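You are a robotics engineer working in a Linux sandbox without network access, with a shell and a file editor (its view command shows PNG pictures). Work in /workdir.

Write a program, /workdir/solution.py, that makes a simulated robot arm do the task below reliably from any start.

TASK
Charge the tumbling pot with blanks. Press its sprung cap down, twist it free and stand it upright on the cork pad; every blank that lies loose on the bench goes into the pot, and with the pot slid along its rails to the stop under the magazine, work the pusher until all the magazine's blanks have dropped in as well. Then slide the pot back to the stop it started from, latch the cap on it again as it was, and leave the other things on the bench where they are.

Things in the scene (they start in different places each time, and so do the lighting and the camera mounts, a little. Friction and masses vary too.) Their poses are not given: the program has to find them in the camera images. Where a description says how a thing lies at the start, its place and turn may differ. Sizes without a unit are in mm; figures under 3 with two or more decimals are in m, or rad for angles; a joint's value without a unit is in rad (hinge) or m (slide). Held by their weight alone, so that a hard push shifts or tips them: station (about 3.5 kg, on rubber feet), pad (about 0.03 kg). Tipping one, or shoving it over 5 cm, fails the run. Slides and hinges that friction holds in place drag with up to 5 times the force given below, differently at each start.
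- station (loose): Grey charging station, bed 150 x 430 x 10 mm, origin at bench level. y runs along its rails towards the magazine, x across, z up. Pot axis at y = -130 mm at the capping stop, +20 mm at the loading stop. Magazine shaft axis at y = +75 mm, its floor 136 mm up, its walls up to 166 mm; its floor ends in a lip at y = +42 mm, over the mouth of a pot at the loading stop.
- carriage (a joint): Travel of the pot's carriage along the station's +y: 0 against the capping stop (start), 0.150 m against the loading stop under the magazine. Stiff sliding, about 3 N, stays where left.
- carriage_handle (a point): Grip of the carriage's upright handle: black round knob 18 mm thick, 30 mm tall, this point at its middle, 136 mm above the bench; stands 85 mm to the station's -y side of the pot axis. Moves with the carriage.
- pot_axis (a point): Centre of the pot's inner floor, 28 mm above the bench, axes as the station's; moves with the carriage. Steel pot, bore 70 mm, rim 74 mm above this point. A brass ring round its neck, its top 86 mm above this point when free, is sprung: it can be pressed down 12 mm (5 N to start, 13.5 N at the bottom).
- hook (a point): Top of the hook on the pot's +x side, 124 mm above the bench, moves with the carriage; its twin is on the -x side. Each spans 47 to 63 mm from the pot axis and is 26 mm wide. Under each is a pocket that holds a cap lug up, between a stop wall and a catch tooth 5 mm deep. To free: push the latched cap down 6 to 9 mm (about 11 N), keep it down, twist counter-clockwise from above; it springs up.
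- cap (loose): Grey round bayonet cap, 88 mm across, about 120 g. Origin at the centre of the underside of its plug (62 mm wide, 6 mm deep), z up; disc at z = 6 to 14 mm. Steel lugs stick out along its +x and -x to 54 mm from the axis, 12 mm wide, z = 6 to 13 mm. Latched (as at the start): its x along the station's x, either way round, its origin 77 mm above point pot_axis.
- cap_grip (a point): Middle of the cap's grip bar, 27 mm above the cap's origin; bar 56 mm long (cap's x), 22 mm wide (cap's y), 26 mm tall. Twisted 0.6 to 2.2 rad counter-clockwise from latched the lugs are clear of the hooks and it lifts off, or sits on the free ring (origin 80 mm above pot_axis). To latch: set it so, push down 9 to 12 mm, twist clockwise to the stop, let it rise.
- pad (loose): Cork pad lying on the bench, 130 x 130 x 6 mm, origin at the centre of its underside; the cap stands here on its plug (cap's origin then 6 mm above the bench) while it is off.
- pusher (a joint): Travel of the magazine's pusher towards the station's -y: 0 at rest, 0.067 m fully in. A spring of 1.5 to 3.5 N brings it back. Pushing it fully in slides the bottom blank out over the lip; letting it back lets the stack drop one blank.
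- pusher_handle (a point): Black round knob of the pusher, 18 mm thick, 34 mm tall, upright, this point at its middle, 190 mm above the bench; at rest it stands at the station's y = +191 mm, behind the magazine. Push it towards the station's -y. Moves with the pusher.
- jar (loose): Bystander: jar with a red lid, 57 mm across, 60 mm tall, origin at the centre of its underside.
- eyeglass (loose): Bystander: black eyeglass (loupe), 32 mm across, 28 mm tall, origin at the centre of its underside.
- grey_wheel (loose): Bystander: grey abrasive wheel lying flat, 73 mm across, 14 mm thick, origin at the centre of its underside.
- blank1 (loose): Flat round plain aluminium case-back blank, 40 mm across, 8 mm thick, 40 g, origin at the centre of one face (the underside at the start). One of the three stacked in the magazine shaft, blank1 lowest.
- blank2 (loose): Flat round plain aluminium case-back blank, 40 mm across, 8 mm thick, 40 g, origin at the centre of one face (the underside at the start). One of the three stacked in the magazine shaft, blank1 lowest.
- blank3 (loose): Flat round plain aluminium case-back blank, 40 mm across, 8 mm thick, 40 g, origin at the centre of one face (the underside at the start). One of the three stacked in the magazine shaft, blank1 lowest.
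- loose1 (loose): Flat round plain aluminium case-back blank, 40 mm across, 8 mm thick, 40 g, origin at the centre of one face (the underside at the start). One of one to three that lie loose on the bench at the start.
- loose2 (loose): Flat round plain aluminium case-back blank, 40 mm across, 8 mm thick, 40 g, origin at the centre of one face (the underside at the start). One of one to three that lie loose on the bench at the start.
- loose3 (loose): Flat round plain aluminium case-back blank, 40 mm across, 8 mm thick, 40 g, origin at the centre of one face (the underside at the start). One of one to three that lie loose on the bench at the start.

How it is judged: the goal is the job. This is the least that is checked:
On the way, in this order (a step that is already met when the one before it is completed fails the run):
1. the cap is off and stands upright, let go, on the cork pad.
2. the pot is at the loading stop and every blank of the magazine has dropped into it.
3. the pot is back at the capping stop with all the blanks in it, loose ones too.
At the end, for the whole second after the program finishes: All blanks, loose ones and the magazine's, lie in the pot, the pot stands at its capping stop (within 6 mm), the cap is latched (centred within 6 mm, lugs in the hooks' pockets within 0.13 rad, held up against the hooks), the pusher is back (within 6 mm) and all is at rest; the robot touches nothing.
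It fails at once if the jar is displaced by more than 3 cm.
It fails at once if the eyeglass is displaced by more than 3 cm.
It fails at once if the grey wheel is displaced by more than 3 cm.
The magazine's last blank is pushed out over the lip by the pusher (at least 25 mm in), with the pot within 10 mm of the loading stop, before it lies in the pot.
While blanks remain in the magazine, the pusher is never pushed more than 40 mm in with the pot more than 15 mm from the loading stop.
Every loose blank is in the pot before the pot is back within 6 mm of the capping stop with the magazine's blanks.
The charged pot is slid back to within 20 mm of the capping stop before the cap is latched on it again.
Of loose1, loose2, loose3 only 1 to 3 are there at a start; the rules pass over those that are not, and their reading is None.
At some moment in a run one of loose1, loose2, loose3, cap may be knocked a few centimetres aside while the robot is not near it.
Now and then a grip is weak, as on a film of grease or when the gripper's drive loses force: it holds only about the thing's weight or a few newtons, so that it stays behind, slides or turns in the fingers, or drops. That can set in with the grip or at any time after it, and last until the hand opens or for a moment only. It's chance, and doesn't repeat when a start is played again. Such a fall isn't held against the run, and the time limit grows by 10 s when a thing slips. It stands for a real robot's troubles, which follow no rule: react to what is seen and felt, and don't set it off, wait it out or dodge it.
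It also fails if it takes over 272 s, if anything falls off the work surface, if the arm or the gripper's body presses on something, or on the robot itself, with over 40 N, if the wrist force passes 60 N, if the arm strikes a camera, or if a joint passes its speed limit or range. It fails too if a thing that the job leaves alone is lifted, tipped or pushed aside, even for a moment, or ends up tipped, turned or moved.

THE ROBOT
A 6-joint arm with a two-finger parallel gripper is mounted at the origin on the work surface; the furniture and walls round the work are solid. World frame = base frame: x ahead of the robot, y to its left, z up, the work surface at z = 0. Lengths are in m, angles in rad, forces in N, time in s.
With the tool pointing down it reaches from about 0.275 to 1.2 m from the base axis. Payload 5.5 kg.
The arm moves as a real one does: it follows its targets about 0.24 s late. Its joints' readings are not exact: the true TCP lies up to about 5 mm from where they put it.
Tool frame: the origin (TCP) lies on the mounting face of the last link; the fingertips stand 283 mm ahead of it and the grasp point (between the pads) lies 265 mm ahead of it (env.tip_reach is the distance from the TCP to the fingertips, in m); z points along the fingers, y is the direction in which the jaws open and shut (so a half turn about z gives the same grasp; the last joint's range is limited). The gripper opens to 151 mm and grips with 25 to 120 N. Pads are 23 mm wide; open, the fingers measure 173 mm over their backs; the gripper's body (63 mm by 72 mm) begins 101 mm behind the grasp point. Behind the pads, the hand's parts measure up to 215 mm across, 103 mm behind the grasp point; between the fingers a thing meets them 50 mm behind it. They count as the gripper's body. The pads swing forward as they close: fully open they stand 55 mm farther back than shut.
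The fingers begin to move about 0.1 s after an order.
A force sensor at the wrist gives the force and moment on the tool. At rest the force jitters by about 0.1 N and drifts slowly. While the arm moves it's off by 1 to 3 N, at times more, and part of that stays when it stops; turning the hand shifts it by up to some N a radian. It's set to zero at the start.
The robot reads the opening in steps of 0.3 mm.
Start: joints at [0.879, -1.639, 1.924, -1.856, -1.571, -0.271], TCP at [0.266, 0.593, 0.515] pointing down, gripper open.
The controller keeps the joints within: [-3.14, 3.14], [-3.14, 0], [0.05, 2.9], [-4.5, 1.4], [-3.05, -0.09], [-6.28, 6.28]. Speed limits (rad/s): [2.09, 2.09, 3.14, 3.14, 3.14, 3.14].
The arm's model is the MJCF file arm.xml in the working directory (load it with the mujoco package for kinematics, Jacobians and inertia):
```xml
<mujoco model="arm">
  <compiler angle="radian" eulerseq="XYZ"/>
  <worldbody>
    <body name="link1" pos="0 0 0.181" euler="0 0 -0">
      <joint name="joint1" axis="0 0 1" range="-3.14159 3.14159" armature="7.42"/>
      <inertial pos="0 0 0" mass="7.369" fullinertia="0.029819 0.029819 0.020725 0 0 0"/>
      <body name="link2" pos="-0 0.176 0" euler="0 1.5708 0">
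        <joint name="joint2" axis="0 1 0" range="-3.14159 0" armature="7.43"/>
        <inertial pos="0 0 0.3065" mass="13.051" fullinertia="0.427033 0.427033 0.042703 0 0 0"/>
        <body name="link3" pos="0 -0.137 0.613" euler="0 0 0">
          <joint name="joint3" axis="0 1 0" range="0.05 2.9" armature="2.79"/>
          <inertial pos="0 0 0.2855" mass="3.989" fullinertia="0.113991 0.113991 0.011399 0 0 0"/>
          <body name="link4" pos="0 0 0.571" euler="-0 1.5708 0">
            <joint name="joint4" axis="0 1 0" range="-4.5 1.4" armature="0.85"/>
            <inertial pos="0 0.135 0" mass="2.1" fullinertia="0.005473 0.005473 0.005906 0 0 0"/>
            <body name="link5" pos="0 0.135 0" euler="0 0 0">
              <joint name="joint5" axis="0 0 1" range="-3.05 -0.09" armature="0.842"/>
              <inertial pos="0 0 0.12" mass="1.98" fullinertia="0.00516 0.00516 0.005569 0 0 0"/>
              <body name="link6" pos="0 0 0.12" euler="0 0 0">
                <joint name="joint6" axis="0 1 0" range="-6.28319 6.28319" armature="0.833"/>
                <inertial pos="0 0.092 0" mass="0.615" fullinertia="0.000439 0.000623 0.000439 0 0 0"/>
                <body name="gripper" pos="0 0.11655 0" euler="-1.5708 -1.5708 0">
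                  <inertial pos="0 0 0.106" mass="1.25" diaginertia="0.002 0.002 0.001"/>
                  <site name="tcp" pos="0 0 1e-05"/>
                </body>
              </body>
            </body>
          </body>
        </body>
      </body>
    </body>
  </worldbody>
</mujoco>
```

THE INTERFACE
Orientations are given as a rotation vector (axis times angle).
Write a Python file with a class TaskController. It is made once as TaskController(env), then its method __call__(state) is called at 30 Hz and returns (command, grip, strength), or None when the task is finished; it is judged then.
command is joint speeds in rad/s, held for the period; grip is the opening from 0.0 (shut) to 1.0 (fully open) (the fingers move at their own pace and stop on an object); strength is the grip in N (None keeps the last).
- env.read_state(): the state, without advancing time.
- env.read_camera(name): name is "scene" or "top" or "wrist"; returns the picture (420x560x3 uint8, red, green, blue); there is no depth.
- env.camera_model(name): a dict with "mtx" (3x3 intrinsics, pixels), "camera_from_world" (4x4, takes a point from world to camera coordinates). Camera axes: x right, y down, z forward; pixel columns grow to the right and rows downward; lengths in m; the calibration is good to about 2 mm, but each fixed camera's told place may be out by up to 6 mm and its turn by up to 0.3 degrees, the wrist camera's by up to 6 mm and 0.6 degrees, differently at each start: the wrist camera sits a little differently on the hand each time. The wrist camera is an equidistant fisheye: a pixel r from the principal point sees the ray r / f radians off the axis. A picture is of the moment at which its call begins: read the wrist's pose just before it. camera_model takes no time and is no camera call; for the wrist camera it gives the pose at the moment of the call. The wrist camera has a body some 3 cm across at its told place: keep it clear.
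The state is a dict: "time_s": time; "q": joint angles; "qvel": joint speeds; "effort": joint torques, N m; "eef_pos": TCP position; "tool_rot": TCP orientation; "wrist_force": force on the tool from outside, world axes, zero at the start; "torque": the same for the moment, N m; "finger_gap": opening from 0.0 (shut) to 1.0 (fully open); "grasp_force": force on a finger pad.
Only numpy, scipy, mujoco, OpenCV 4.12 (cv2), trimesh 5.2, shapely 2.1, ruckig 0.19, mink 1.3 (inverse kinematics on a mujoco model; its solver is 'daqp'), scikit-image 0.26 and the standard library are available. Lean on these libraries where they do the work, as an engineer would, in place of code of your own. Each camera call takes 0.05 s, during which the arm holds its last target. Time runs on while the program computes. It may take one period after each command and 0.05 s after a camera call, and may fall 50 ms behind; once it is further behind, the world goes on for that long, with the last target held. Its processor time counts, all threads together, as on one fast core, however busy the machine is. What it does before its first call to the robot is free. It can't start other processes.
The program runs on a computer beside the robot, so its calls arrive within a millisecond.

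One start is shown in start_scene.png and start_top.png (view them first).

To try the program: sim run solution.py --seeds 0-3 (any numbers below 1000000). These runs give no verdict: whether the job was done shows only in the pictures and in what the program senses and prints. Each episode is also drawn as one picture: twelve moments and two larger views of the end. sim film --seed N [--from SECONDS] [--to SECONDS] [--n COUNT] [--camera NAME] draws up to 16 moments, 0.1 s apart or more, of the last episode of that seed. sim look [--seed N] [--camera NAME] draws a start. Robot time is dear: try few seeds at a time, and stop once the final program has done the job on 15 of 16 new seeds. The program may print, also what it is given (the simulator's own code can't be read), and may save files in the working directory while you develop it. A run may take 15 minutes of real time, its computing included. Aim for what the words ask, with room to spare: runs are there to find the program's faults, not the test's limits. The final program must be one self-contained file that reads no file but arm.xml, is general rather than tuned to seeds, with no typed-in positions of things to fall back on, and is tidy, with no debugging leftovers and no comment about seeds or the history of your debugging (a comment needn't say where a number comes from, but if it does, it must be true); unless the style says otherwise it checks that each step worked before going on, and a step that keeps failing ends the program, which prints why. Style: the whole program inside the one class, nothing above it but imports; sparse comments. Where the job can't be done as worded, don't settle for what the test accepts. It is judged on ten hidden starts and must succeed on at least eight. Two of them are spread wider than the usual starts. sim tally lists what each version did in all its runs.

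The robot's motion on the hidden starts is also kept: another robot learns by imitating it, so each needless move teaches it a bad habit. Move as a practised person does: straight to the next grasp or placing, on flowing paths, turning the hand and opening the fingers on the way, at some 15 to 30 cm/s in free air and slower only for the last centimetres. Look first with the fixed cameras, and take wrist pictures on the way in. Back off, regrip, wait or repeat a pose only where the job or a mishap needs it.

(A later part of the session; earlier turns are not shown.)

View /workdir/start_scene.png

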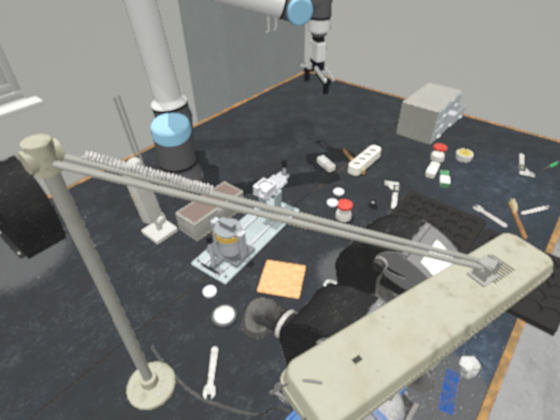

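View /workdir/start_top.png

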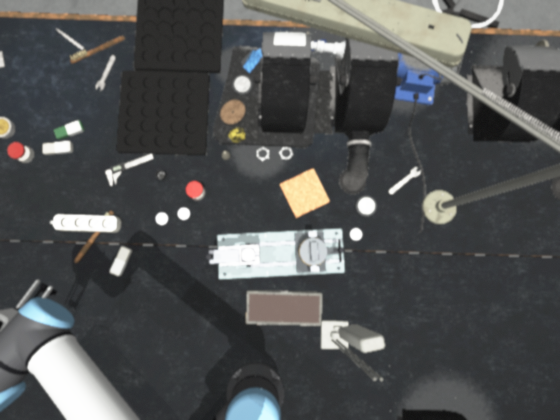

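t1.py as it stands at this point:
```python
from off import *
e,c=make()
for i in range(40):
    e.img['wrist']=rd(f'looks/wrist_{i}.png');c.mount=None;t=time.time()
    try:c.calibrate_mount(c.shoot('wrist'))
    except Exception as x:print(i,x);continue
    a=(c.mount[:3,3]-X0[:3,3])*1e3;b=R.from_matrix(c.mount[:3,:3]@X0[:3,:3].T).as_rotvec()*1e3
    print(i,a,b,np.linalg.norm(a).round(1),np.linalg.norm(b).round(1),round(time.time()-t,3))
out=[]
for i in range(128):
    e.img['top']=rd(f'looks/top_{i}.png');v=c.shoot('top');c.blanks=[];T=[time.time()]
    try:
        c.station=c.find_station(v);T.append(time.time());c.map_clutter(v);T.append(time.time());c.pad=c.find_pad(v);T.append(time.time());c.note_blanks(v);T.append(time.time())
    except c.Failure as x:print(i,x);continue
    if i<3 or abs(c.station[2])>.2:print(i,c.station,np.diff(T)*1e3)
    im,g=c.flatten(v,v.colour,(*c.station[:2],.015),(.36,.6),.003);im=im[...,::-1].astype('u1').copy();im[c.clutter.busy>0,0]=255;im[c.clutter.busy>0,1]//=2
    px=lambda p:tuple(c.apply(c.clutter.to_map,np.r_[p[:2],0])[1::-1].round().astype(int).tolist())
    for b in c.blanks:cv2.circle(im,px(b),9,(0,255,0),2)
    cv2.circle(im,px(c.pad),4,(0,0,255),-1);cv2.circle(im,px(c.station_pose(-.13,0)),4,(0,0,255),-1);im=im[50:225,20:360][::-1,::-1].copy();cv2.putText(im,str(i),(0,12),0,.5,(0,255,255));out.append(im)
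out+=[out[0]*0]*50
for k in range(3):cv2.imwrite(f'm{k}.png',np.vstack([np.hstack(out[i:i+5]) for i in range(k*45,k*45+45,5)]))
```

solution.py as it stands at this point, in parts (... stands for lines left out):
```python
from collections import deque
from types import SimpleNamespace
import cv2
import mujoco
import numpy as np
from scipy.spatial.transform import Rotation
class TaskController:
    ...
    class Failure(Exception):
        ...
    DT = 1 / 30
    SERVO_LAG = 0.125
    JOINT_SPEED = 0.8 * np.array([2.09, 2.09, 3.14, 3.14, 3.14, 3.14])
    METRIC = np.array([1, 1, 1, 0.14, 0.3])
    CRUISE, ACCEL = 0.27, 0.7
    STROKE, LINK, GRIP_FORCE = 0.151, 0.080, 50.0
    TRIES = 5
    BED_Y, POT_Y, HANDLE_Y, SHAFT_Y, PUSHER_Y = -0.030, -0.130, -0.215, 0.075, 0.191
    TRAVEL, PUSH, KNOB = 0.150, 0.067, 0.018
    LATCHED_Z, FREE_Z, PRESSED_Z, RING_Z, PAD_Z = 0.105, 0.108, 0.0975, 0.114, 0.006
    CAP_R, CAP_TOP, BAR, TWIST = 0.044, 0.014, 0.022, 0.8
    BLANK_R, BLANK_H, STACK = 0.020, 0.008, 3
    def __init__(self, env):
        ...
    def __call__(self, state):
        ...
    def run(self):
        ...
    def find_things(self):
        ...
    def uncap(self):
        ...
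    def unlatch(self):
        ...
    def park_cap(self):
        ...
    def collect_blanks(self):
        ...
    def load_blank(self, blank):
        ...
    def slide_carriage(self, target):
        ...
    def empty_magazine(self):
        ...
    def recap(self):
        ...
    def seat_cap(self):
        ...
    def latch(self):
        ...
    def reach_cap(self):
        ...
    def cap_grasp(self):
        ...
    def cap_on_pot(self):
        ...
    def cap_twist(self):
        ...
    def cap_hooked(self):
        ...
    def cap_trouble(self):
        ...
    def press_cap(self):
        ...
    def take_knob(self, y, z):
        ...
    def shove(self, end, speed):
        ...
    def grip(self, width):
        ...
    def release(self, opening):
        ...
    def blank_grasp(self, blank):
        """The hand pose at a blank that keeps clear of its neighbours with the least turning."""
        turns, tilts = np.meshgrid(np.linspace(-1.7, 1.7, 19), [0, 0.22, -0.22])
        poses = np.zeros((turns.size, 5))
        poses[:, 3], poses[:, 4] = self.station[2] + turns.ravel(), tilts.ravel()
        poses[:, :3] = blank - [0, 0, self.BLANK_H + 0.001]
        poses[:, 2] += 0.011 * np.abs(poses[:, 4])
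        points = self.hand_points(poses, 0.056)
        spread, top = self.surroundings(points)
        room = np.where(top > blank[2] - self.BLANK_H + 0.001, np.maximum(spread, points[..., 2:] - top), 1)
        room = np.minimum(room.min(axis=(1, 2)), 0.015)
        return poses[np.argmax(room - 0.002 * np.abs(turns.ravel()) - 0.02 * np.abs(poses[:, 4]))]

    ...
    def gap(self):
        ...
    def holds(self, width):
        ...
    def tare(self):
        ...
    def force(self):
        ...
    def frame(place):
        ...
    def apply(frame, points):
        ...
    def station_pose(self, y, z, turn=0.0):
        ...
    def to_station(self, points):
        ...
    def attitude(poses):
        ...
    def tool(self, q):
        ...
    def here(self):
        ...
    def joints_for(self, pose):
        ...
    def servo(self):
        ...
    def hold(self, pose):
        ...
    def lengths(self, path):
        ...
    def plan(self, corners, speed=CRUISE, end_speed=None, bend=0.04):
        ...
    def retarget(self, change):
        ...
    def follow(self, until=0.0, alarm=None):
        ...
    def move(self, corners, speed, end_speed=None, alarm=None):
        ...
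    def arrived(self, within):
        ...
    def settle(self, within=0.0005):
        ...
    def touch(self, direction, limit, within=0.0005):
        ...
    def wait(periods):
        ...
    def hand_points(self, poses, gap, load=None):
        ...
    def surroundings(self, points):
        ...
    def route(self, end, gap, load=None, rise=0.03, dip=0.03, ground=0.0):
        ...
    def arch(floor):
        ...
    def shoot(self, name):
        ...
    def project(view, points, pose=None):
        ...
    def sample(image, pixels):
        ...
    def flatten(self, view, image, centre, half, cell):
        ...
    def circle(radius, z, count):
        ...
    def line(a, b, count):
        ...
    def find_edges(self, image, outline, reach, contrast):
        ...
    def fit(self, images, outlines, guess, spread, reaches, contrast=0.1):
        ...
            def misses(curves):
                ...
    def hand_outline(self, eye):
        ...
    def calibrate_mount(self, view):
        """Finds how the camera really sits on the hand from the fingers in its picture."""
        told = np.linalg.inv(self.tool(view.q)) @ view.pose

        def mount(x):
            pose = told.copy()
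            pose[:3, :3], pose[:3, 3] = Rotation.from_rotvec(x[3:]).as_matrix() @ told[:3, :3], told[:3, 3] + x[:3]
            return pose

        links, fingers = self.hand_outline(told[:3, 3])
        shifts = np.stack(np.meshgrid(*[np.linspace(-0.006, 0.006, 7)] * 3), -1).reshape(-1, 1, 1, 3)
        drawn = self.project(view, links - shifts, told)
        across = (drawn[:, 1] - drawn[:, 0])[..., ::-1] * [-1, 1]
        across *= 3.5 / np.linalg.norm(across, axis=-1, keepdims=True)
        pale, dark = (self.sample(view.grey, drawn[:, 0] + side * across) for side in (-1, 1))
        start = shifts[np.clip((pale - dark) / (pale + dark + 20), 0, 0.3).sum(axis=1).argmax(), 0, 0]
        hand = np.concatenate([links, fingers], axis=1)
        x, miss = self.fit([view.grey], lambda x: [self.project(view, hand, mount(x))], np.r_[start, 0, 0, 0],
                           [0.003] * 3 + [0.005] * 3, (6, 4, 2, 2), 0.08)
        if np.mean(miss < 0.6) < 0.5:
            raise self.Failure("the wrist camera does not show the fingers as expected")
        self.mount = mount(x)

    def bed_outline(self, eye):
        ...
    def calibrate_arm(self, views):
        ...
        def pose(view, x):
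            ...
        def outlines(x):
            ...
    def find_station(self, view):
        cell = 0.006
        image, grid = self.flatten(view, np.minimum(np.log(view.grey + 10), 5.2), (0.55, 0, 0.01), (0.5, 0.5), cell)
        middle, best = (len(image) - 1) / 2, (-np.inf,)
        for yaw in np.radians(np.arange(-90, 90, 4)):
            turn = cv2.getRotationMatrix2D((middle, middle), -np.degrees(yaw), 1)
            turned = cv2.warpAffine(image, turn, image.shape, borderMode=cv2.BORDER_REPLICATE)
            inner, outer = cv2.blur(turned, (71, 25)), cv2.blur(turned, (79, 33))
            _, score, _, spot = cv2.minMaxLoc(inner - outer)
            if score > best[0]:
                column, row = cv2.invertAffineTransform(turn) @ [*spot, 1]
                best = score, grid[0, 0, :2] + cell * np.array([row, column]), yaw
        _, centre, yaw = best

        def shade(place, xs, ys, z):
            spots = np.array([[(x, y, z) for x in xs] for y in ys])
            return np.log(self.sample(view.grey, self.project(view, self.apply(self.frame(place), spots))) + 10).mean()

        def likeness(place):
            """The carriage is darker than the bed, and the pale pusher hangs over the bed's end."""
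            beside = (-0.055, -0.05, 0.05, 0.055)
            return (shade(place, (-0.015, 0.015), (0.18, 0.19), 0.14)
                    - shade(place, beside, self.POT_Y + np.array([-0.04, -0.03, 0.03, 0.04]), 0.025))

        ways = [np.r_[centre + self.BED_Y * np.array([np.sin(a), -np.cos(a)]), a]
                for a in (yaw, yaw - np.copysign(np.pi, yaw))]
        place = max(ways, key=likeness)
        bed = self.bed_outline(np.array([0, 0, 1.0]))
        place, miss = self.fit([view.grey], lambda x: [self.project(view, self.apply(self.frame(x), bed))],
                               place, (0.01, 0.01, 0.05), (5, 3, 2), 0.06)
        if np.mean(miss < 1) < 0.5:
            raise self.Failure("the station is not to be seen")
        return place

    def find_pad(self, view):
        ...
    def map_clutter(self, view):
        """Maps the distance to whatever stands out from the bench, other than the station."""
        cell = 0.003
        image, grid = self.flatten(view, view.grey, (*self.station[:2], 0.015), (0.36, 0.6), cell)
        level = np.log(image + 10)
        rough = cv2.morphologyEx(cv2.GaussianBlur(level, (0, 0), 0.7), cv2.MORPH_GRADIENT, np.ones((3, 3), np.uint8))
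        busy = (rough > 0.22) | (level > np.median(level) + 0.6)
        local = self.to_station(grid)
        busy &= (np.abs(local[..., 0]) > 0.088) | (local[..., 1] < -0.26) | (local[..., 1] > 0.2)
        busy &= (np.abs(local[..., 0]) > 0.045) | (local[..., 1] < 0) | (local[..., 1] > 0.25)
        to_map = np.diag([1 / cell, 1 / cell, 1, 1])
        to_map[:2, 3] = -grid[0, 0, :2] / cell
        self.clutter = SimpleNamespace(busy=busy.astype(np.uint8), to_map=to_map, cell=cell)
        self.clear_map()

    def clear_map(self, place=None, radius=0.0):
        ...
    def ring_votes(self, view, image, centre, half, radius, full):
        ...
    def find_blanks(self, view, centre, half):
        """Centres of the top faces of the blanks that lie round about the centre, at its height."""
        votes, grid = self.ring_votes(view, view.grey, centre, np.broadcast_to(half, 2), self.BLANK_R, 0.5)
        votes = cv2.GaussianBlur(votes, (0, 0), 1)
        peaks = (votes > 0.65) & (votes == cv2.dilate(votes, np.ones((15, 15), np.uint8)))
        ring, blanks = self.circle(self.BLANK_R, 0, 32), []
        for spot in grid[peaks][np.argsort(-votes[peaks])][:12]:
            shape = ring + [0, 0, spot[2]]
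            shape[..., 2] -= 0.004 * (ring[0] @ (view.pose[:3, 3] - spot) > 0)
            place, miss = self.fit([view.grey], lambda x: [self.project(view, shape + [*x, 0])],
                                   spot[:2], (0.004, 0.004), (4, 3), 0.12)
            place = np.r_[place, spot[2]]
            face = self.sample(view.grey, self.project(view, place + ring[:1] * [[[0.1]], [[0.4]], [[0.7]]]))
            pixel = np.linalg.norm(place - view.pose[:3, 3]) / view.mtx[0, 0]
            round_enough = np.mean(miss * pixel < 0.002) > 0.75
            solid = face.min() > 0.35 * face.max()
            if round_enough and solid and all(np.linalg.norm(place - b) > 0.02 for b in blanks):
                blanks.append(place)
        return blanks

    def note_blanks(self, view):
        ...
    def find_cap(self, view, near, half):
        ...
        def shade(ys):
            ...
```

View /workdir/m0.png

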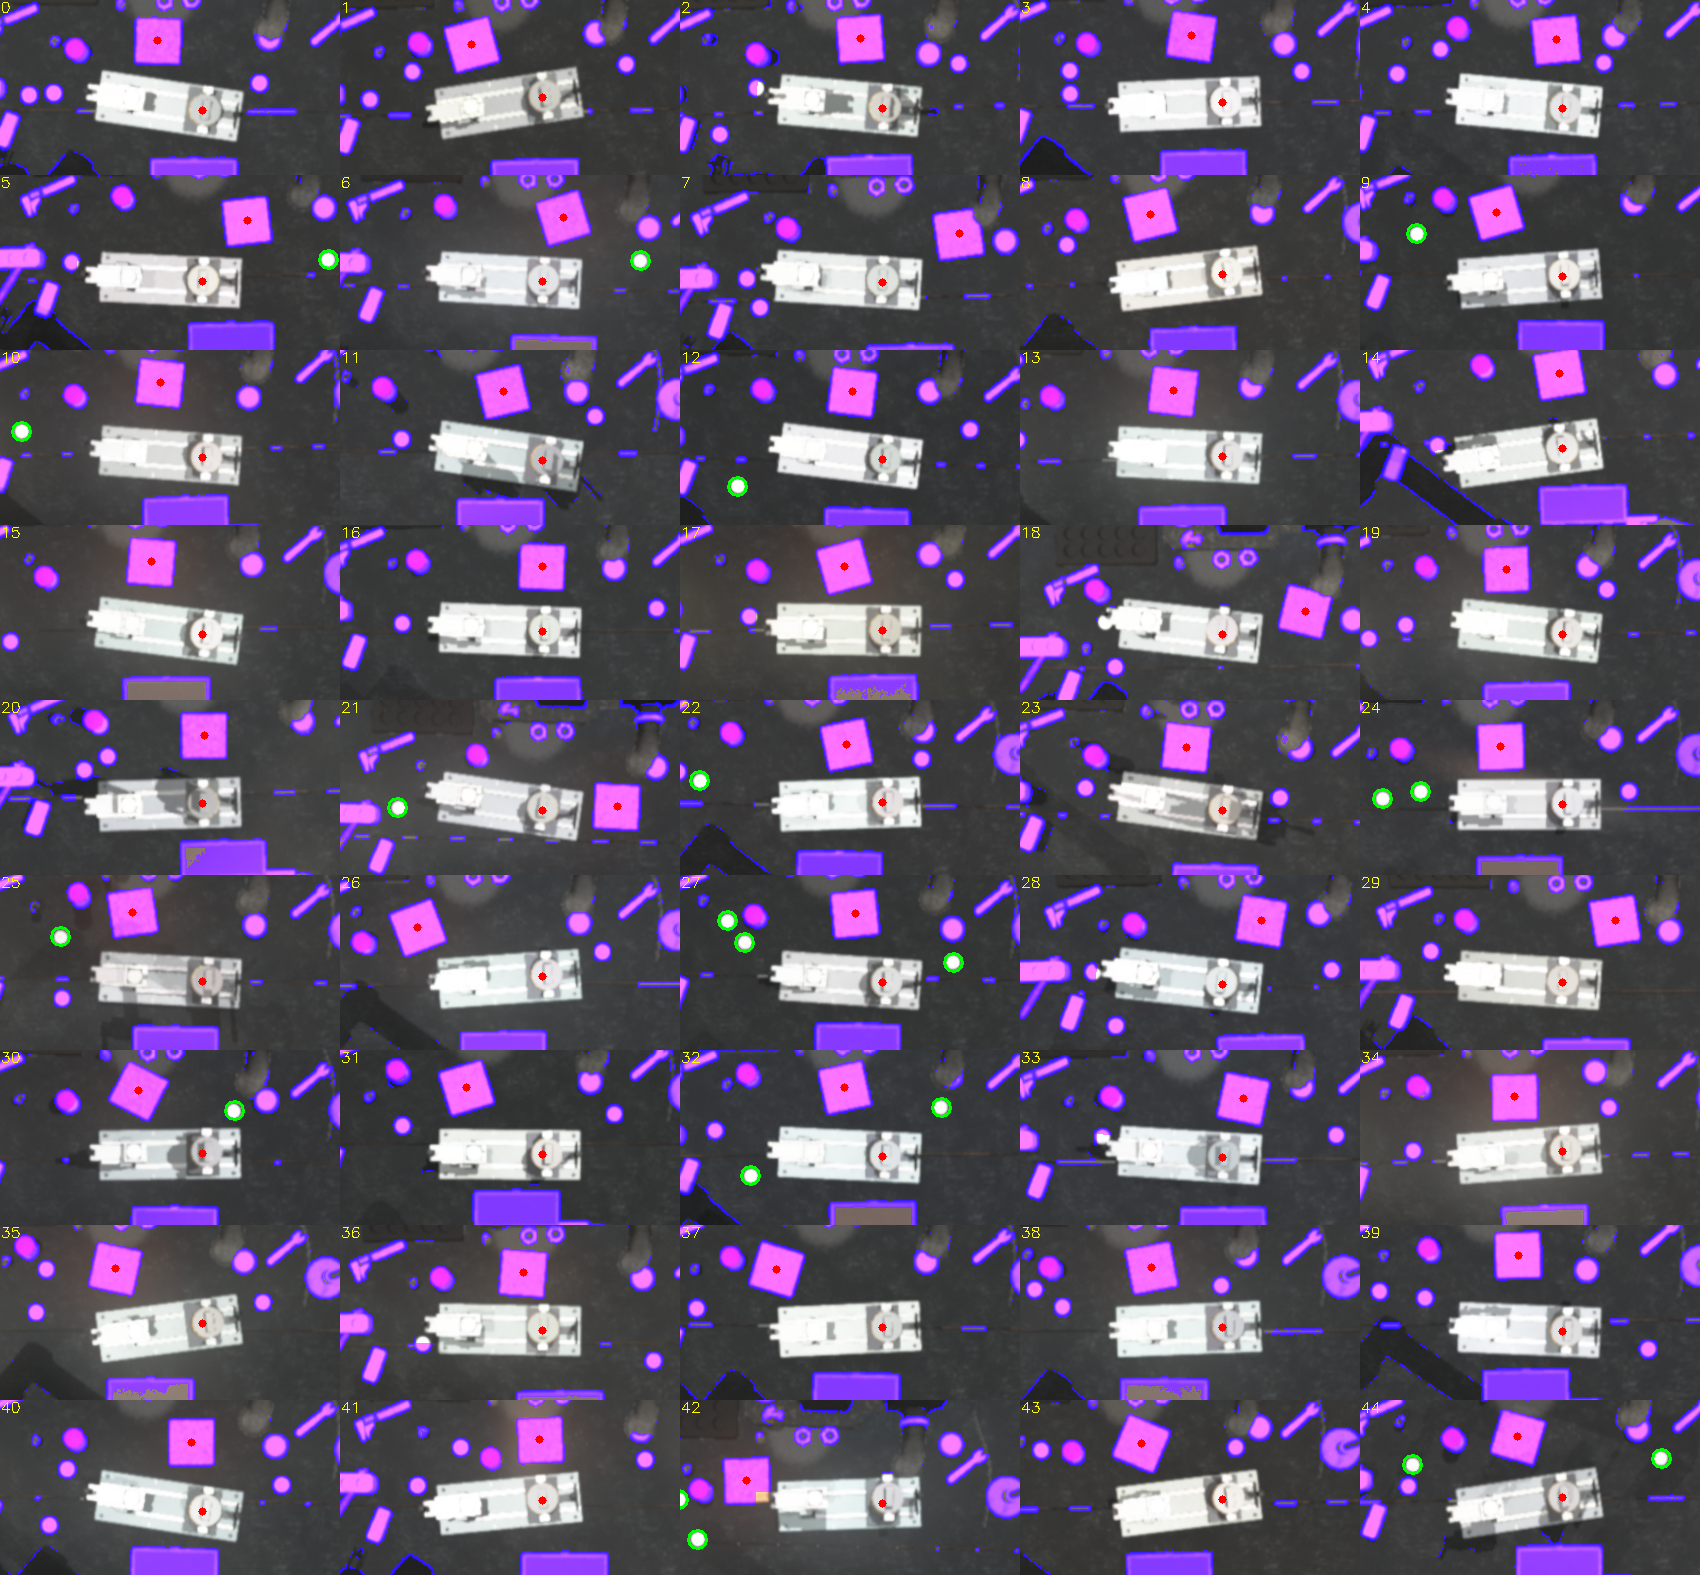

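```bash
cd /workdir; python - <<'E'
s=open('solution.py').read()
def rep(a,b):
    global s
    assert s.count(a)==1,(a,s.count(a)); s=s.replace(a,b)
rep("np.linspace(-0.006, 0.006, 7)","np.linspace(-0.008, 0.008, 9)")
rep("""        if np.mean(miss < 1) < 0.5:
            raise self.Failure("the station is not""","""        if np.mean(miss < 2) < 0.5:
            raise self.Failure("the station is not""")
rep("busy = (rough > 0.22) | (level > np.median(level) + 0.6)","""raised = cv2.morphologyEx(cv2.GaussianBlur(level, (0, 0), 1.5), cv2.MORPH_TOPHAT, np.ones((51, 51), np.uint8))
        busy = (rough > 0.22) | (raised > 0.33)""")
a=s.index("            shape = ring + [0, 0, spot[2]]");b=s.index("            solid = face.min()")
s=s[:a]+"""            heights = spot[2] - 0.004 * (ring[0] @ (view.pose[:3, 3] - spot) > 0)
            x, miss = self.fit([view.grey], lambda x: [self.project(view, ring * x[2] + np.c_[[x[:2]] * 32, heights])],
                               (*spot[:2], 1), (0.004, 0.004, 0.15), (4, 3), 0.12)
            place = np.r_[x[:2], spot[2]]
            face = self.sample(view.grey, self.project(view, place + ring[:1] * [[[0.1]], [[0.4]], [[0.7]]]))
            pixel = np.linalg.norm(place - view.pose[:3, 3]) / view.mtx[0, 0]
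            round_enough = np.mean(miss * pixel < 0.0017) > 0.75 and abs(x[2] - 1) * self.BLANK_R < 0.001 + pixel
"""+s[b:]
rep("""        room = np.minimum(room.min(axis=(1, 2)), 0.015)
        return poses[np.argmax(room - 0.002 * np.abs(turns.ravel()) - 0.02 * np.abs(poses[:, 4]))]""",
"""        crowding = (np.clip(1 - room.min(axis=1) / 0.016, 0, 2) ** 2).sum(axis=1)
        return poses[np.argmin(crowding + 0.05 * np.abs(turns.ravel()) + 1.5 * np.abs(poses[:, 4]))]""")
open('solution.py','w').write(s)
E
python t1.py | tail -4
cat > dev_tail.py <<'E'


import pickle as _pk, time as _tm, sys as _sys, traceback as _tb
_Base = TaskController
class TaskController(_Base):
    def __init__(s, env):
        s.log=[]; s.pics=[]; s.last=None; s.ev=[]
        super().__init__(env)
        s.tag='%d'%(abs(env.camera_model('top')['camera_from_world'][2,3])*1e6%1e6)
        print('tag',s.tag)
    def where(s):
        g=s.job;n=[]
        while g is not None and g.gi_frame is not None:
            n.append(g.gi_code.co_name); g=g.gi_yieldfrom
        return n[1:]
    def shoot(s,name):
        v=super().shoot(name)
        s.pics.append(dict(t=s.state['time_s'],name=name,q=v.q,pose=v.pose,mtx=v.mtx,rgb=v.colour.astype(np.uint8),by=_sys._getframe(1).f_code.co_name,station=s.station,cap=s.cap,bias=s.bias,mount=s.mount,gap=s.gap(),carriage=s.carriage))
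        return v
    def __call__(s,st):
        try: r=super().__call__(st)
        except Exception:
            print(_tb.format_exc()); r=None
        w=s.where() if r is not None else []
        s.log.append(dict(st=st,here=s.here(),goal=s.goal.copy(),w=w,open=s.opening,cmd=None if r is None else r[0]))
        if r is None:
            _pk.dump(dict(log=s.log,pics=s.pics,station=s.station,bias=s.bias,mount=s.mount,pad=s.pad),open('d/run_%s.pkl'%s.tag,'wb'))
            print('bias',(s.bias*1e3).round(1),'station',s.station.round(4))
        return r
E
cat > go.sh <<'E'
#!/bin/bash
# go.sh seeds [extra tail]
cat solution.py dev_tail.py $2 > dev.py
sim run dev.py --seeds $1 | tee last.txt
python - <<'P'
import re,os
t=open('last.txt').read()
for seed,tag in re.findall(r'seed (\d+): .*?tag (\d+)',t,re.S):
    if os.path.exists(f'd/run_{tag}.pkl'): os.replace(f'd/run_{tag}.pkl',f'd/r{seed}.pkl')
P
E
chmod +x go.sh; time ./go.sh 0
```

View /workdir/m1.png

```text
0 [ 0.5   0.02 -0.15] [24.31 10.74  4.91 28.98]
1 [0.53 0.04 0.16] [22.54 11.33  5.78 35.8 ]
2 [ 0.52  0.01 -0.09] [22.5  11.06  5.83 27.88]
122 the station is not to be seen
seed 0: ran (19.25 s)
  peaks (forces smoothed over 0.04 s; joint_speed as a share of its limit): {'wrist_N': 13.58, 'joint_speed': 0.36}
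  printed:
    tag 391931
    Stopped at 17.9 s: a loose blank could not be brought to the pot
    bias [0.  2.2 0.6 2.6 2.8 7.3] station [ 0.5003  0.0145 -0.1448]
seed 0 drawn, picture: /workdir/pics/film_27_0.png
1 run

real	0m42.783s
user	0m0.078s
sys	0m0.008s
```

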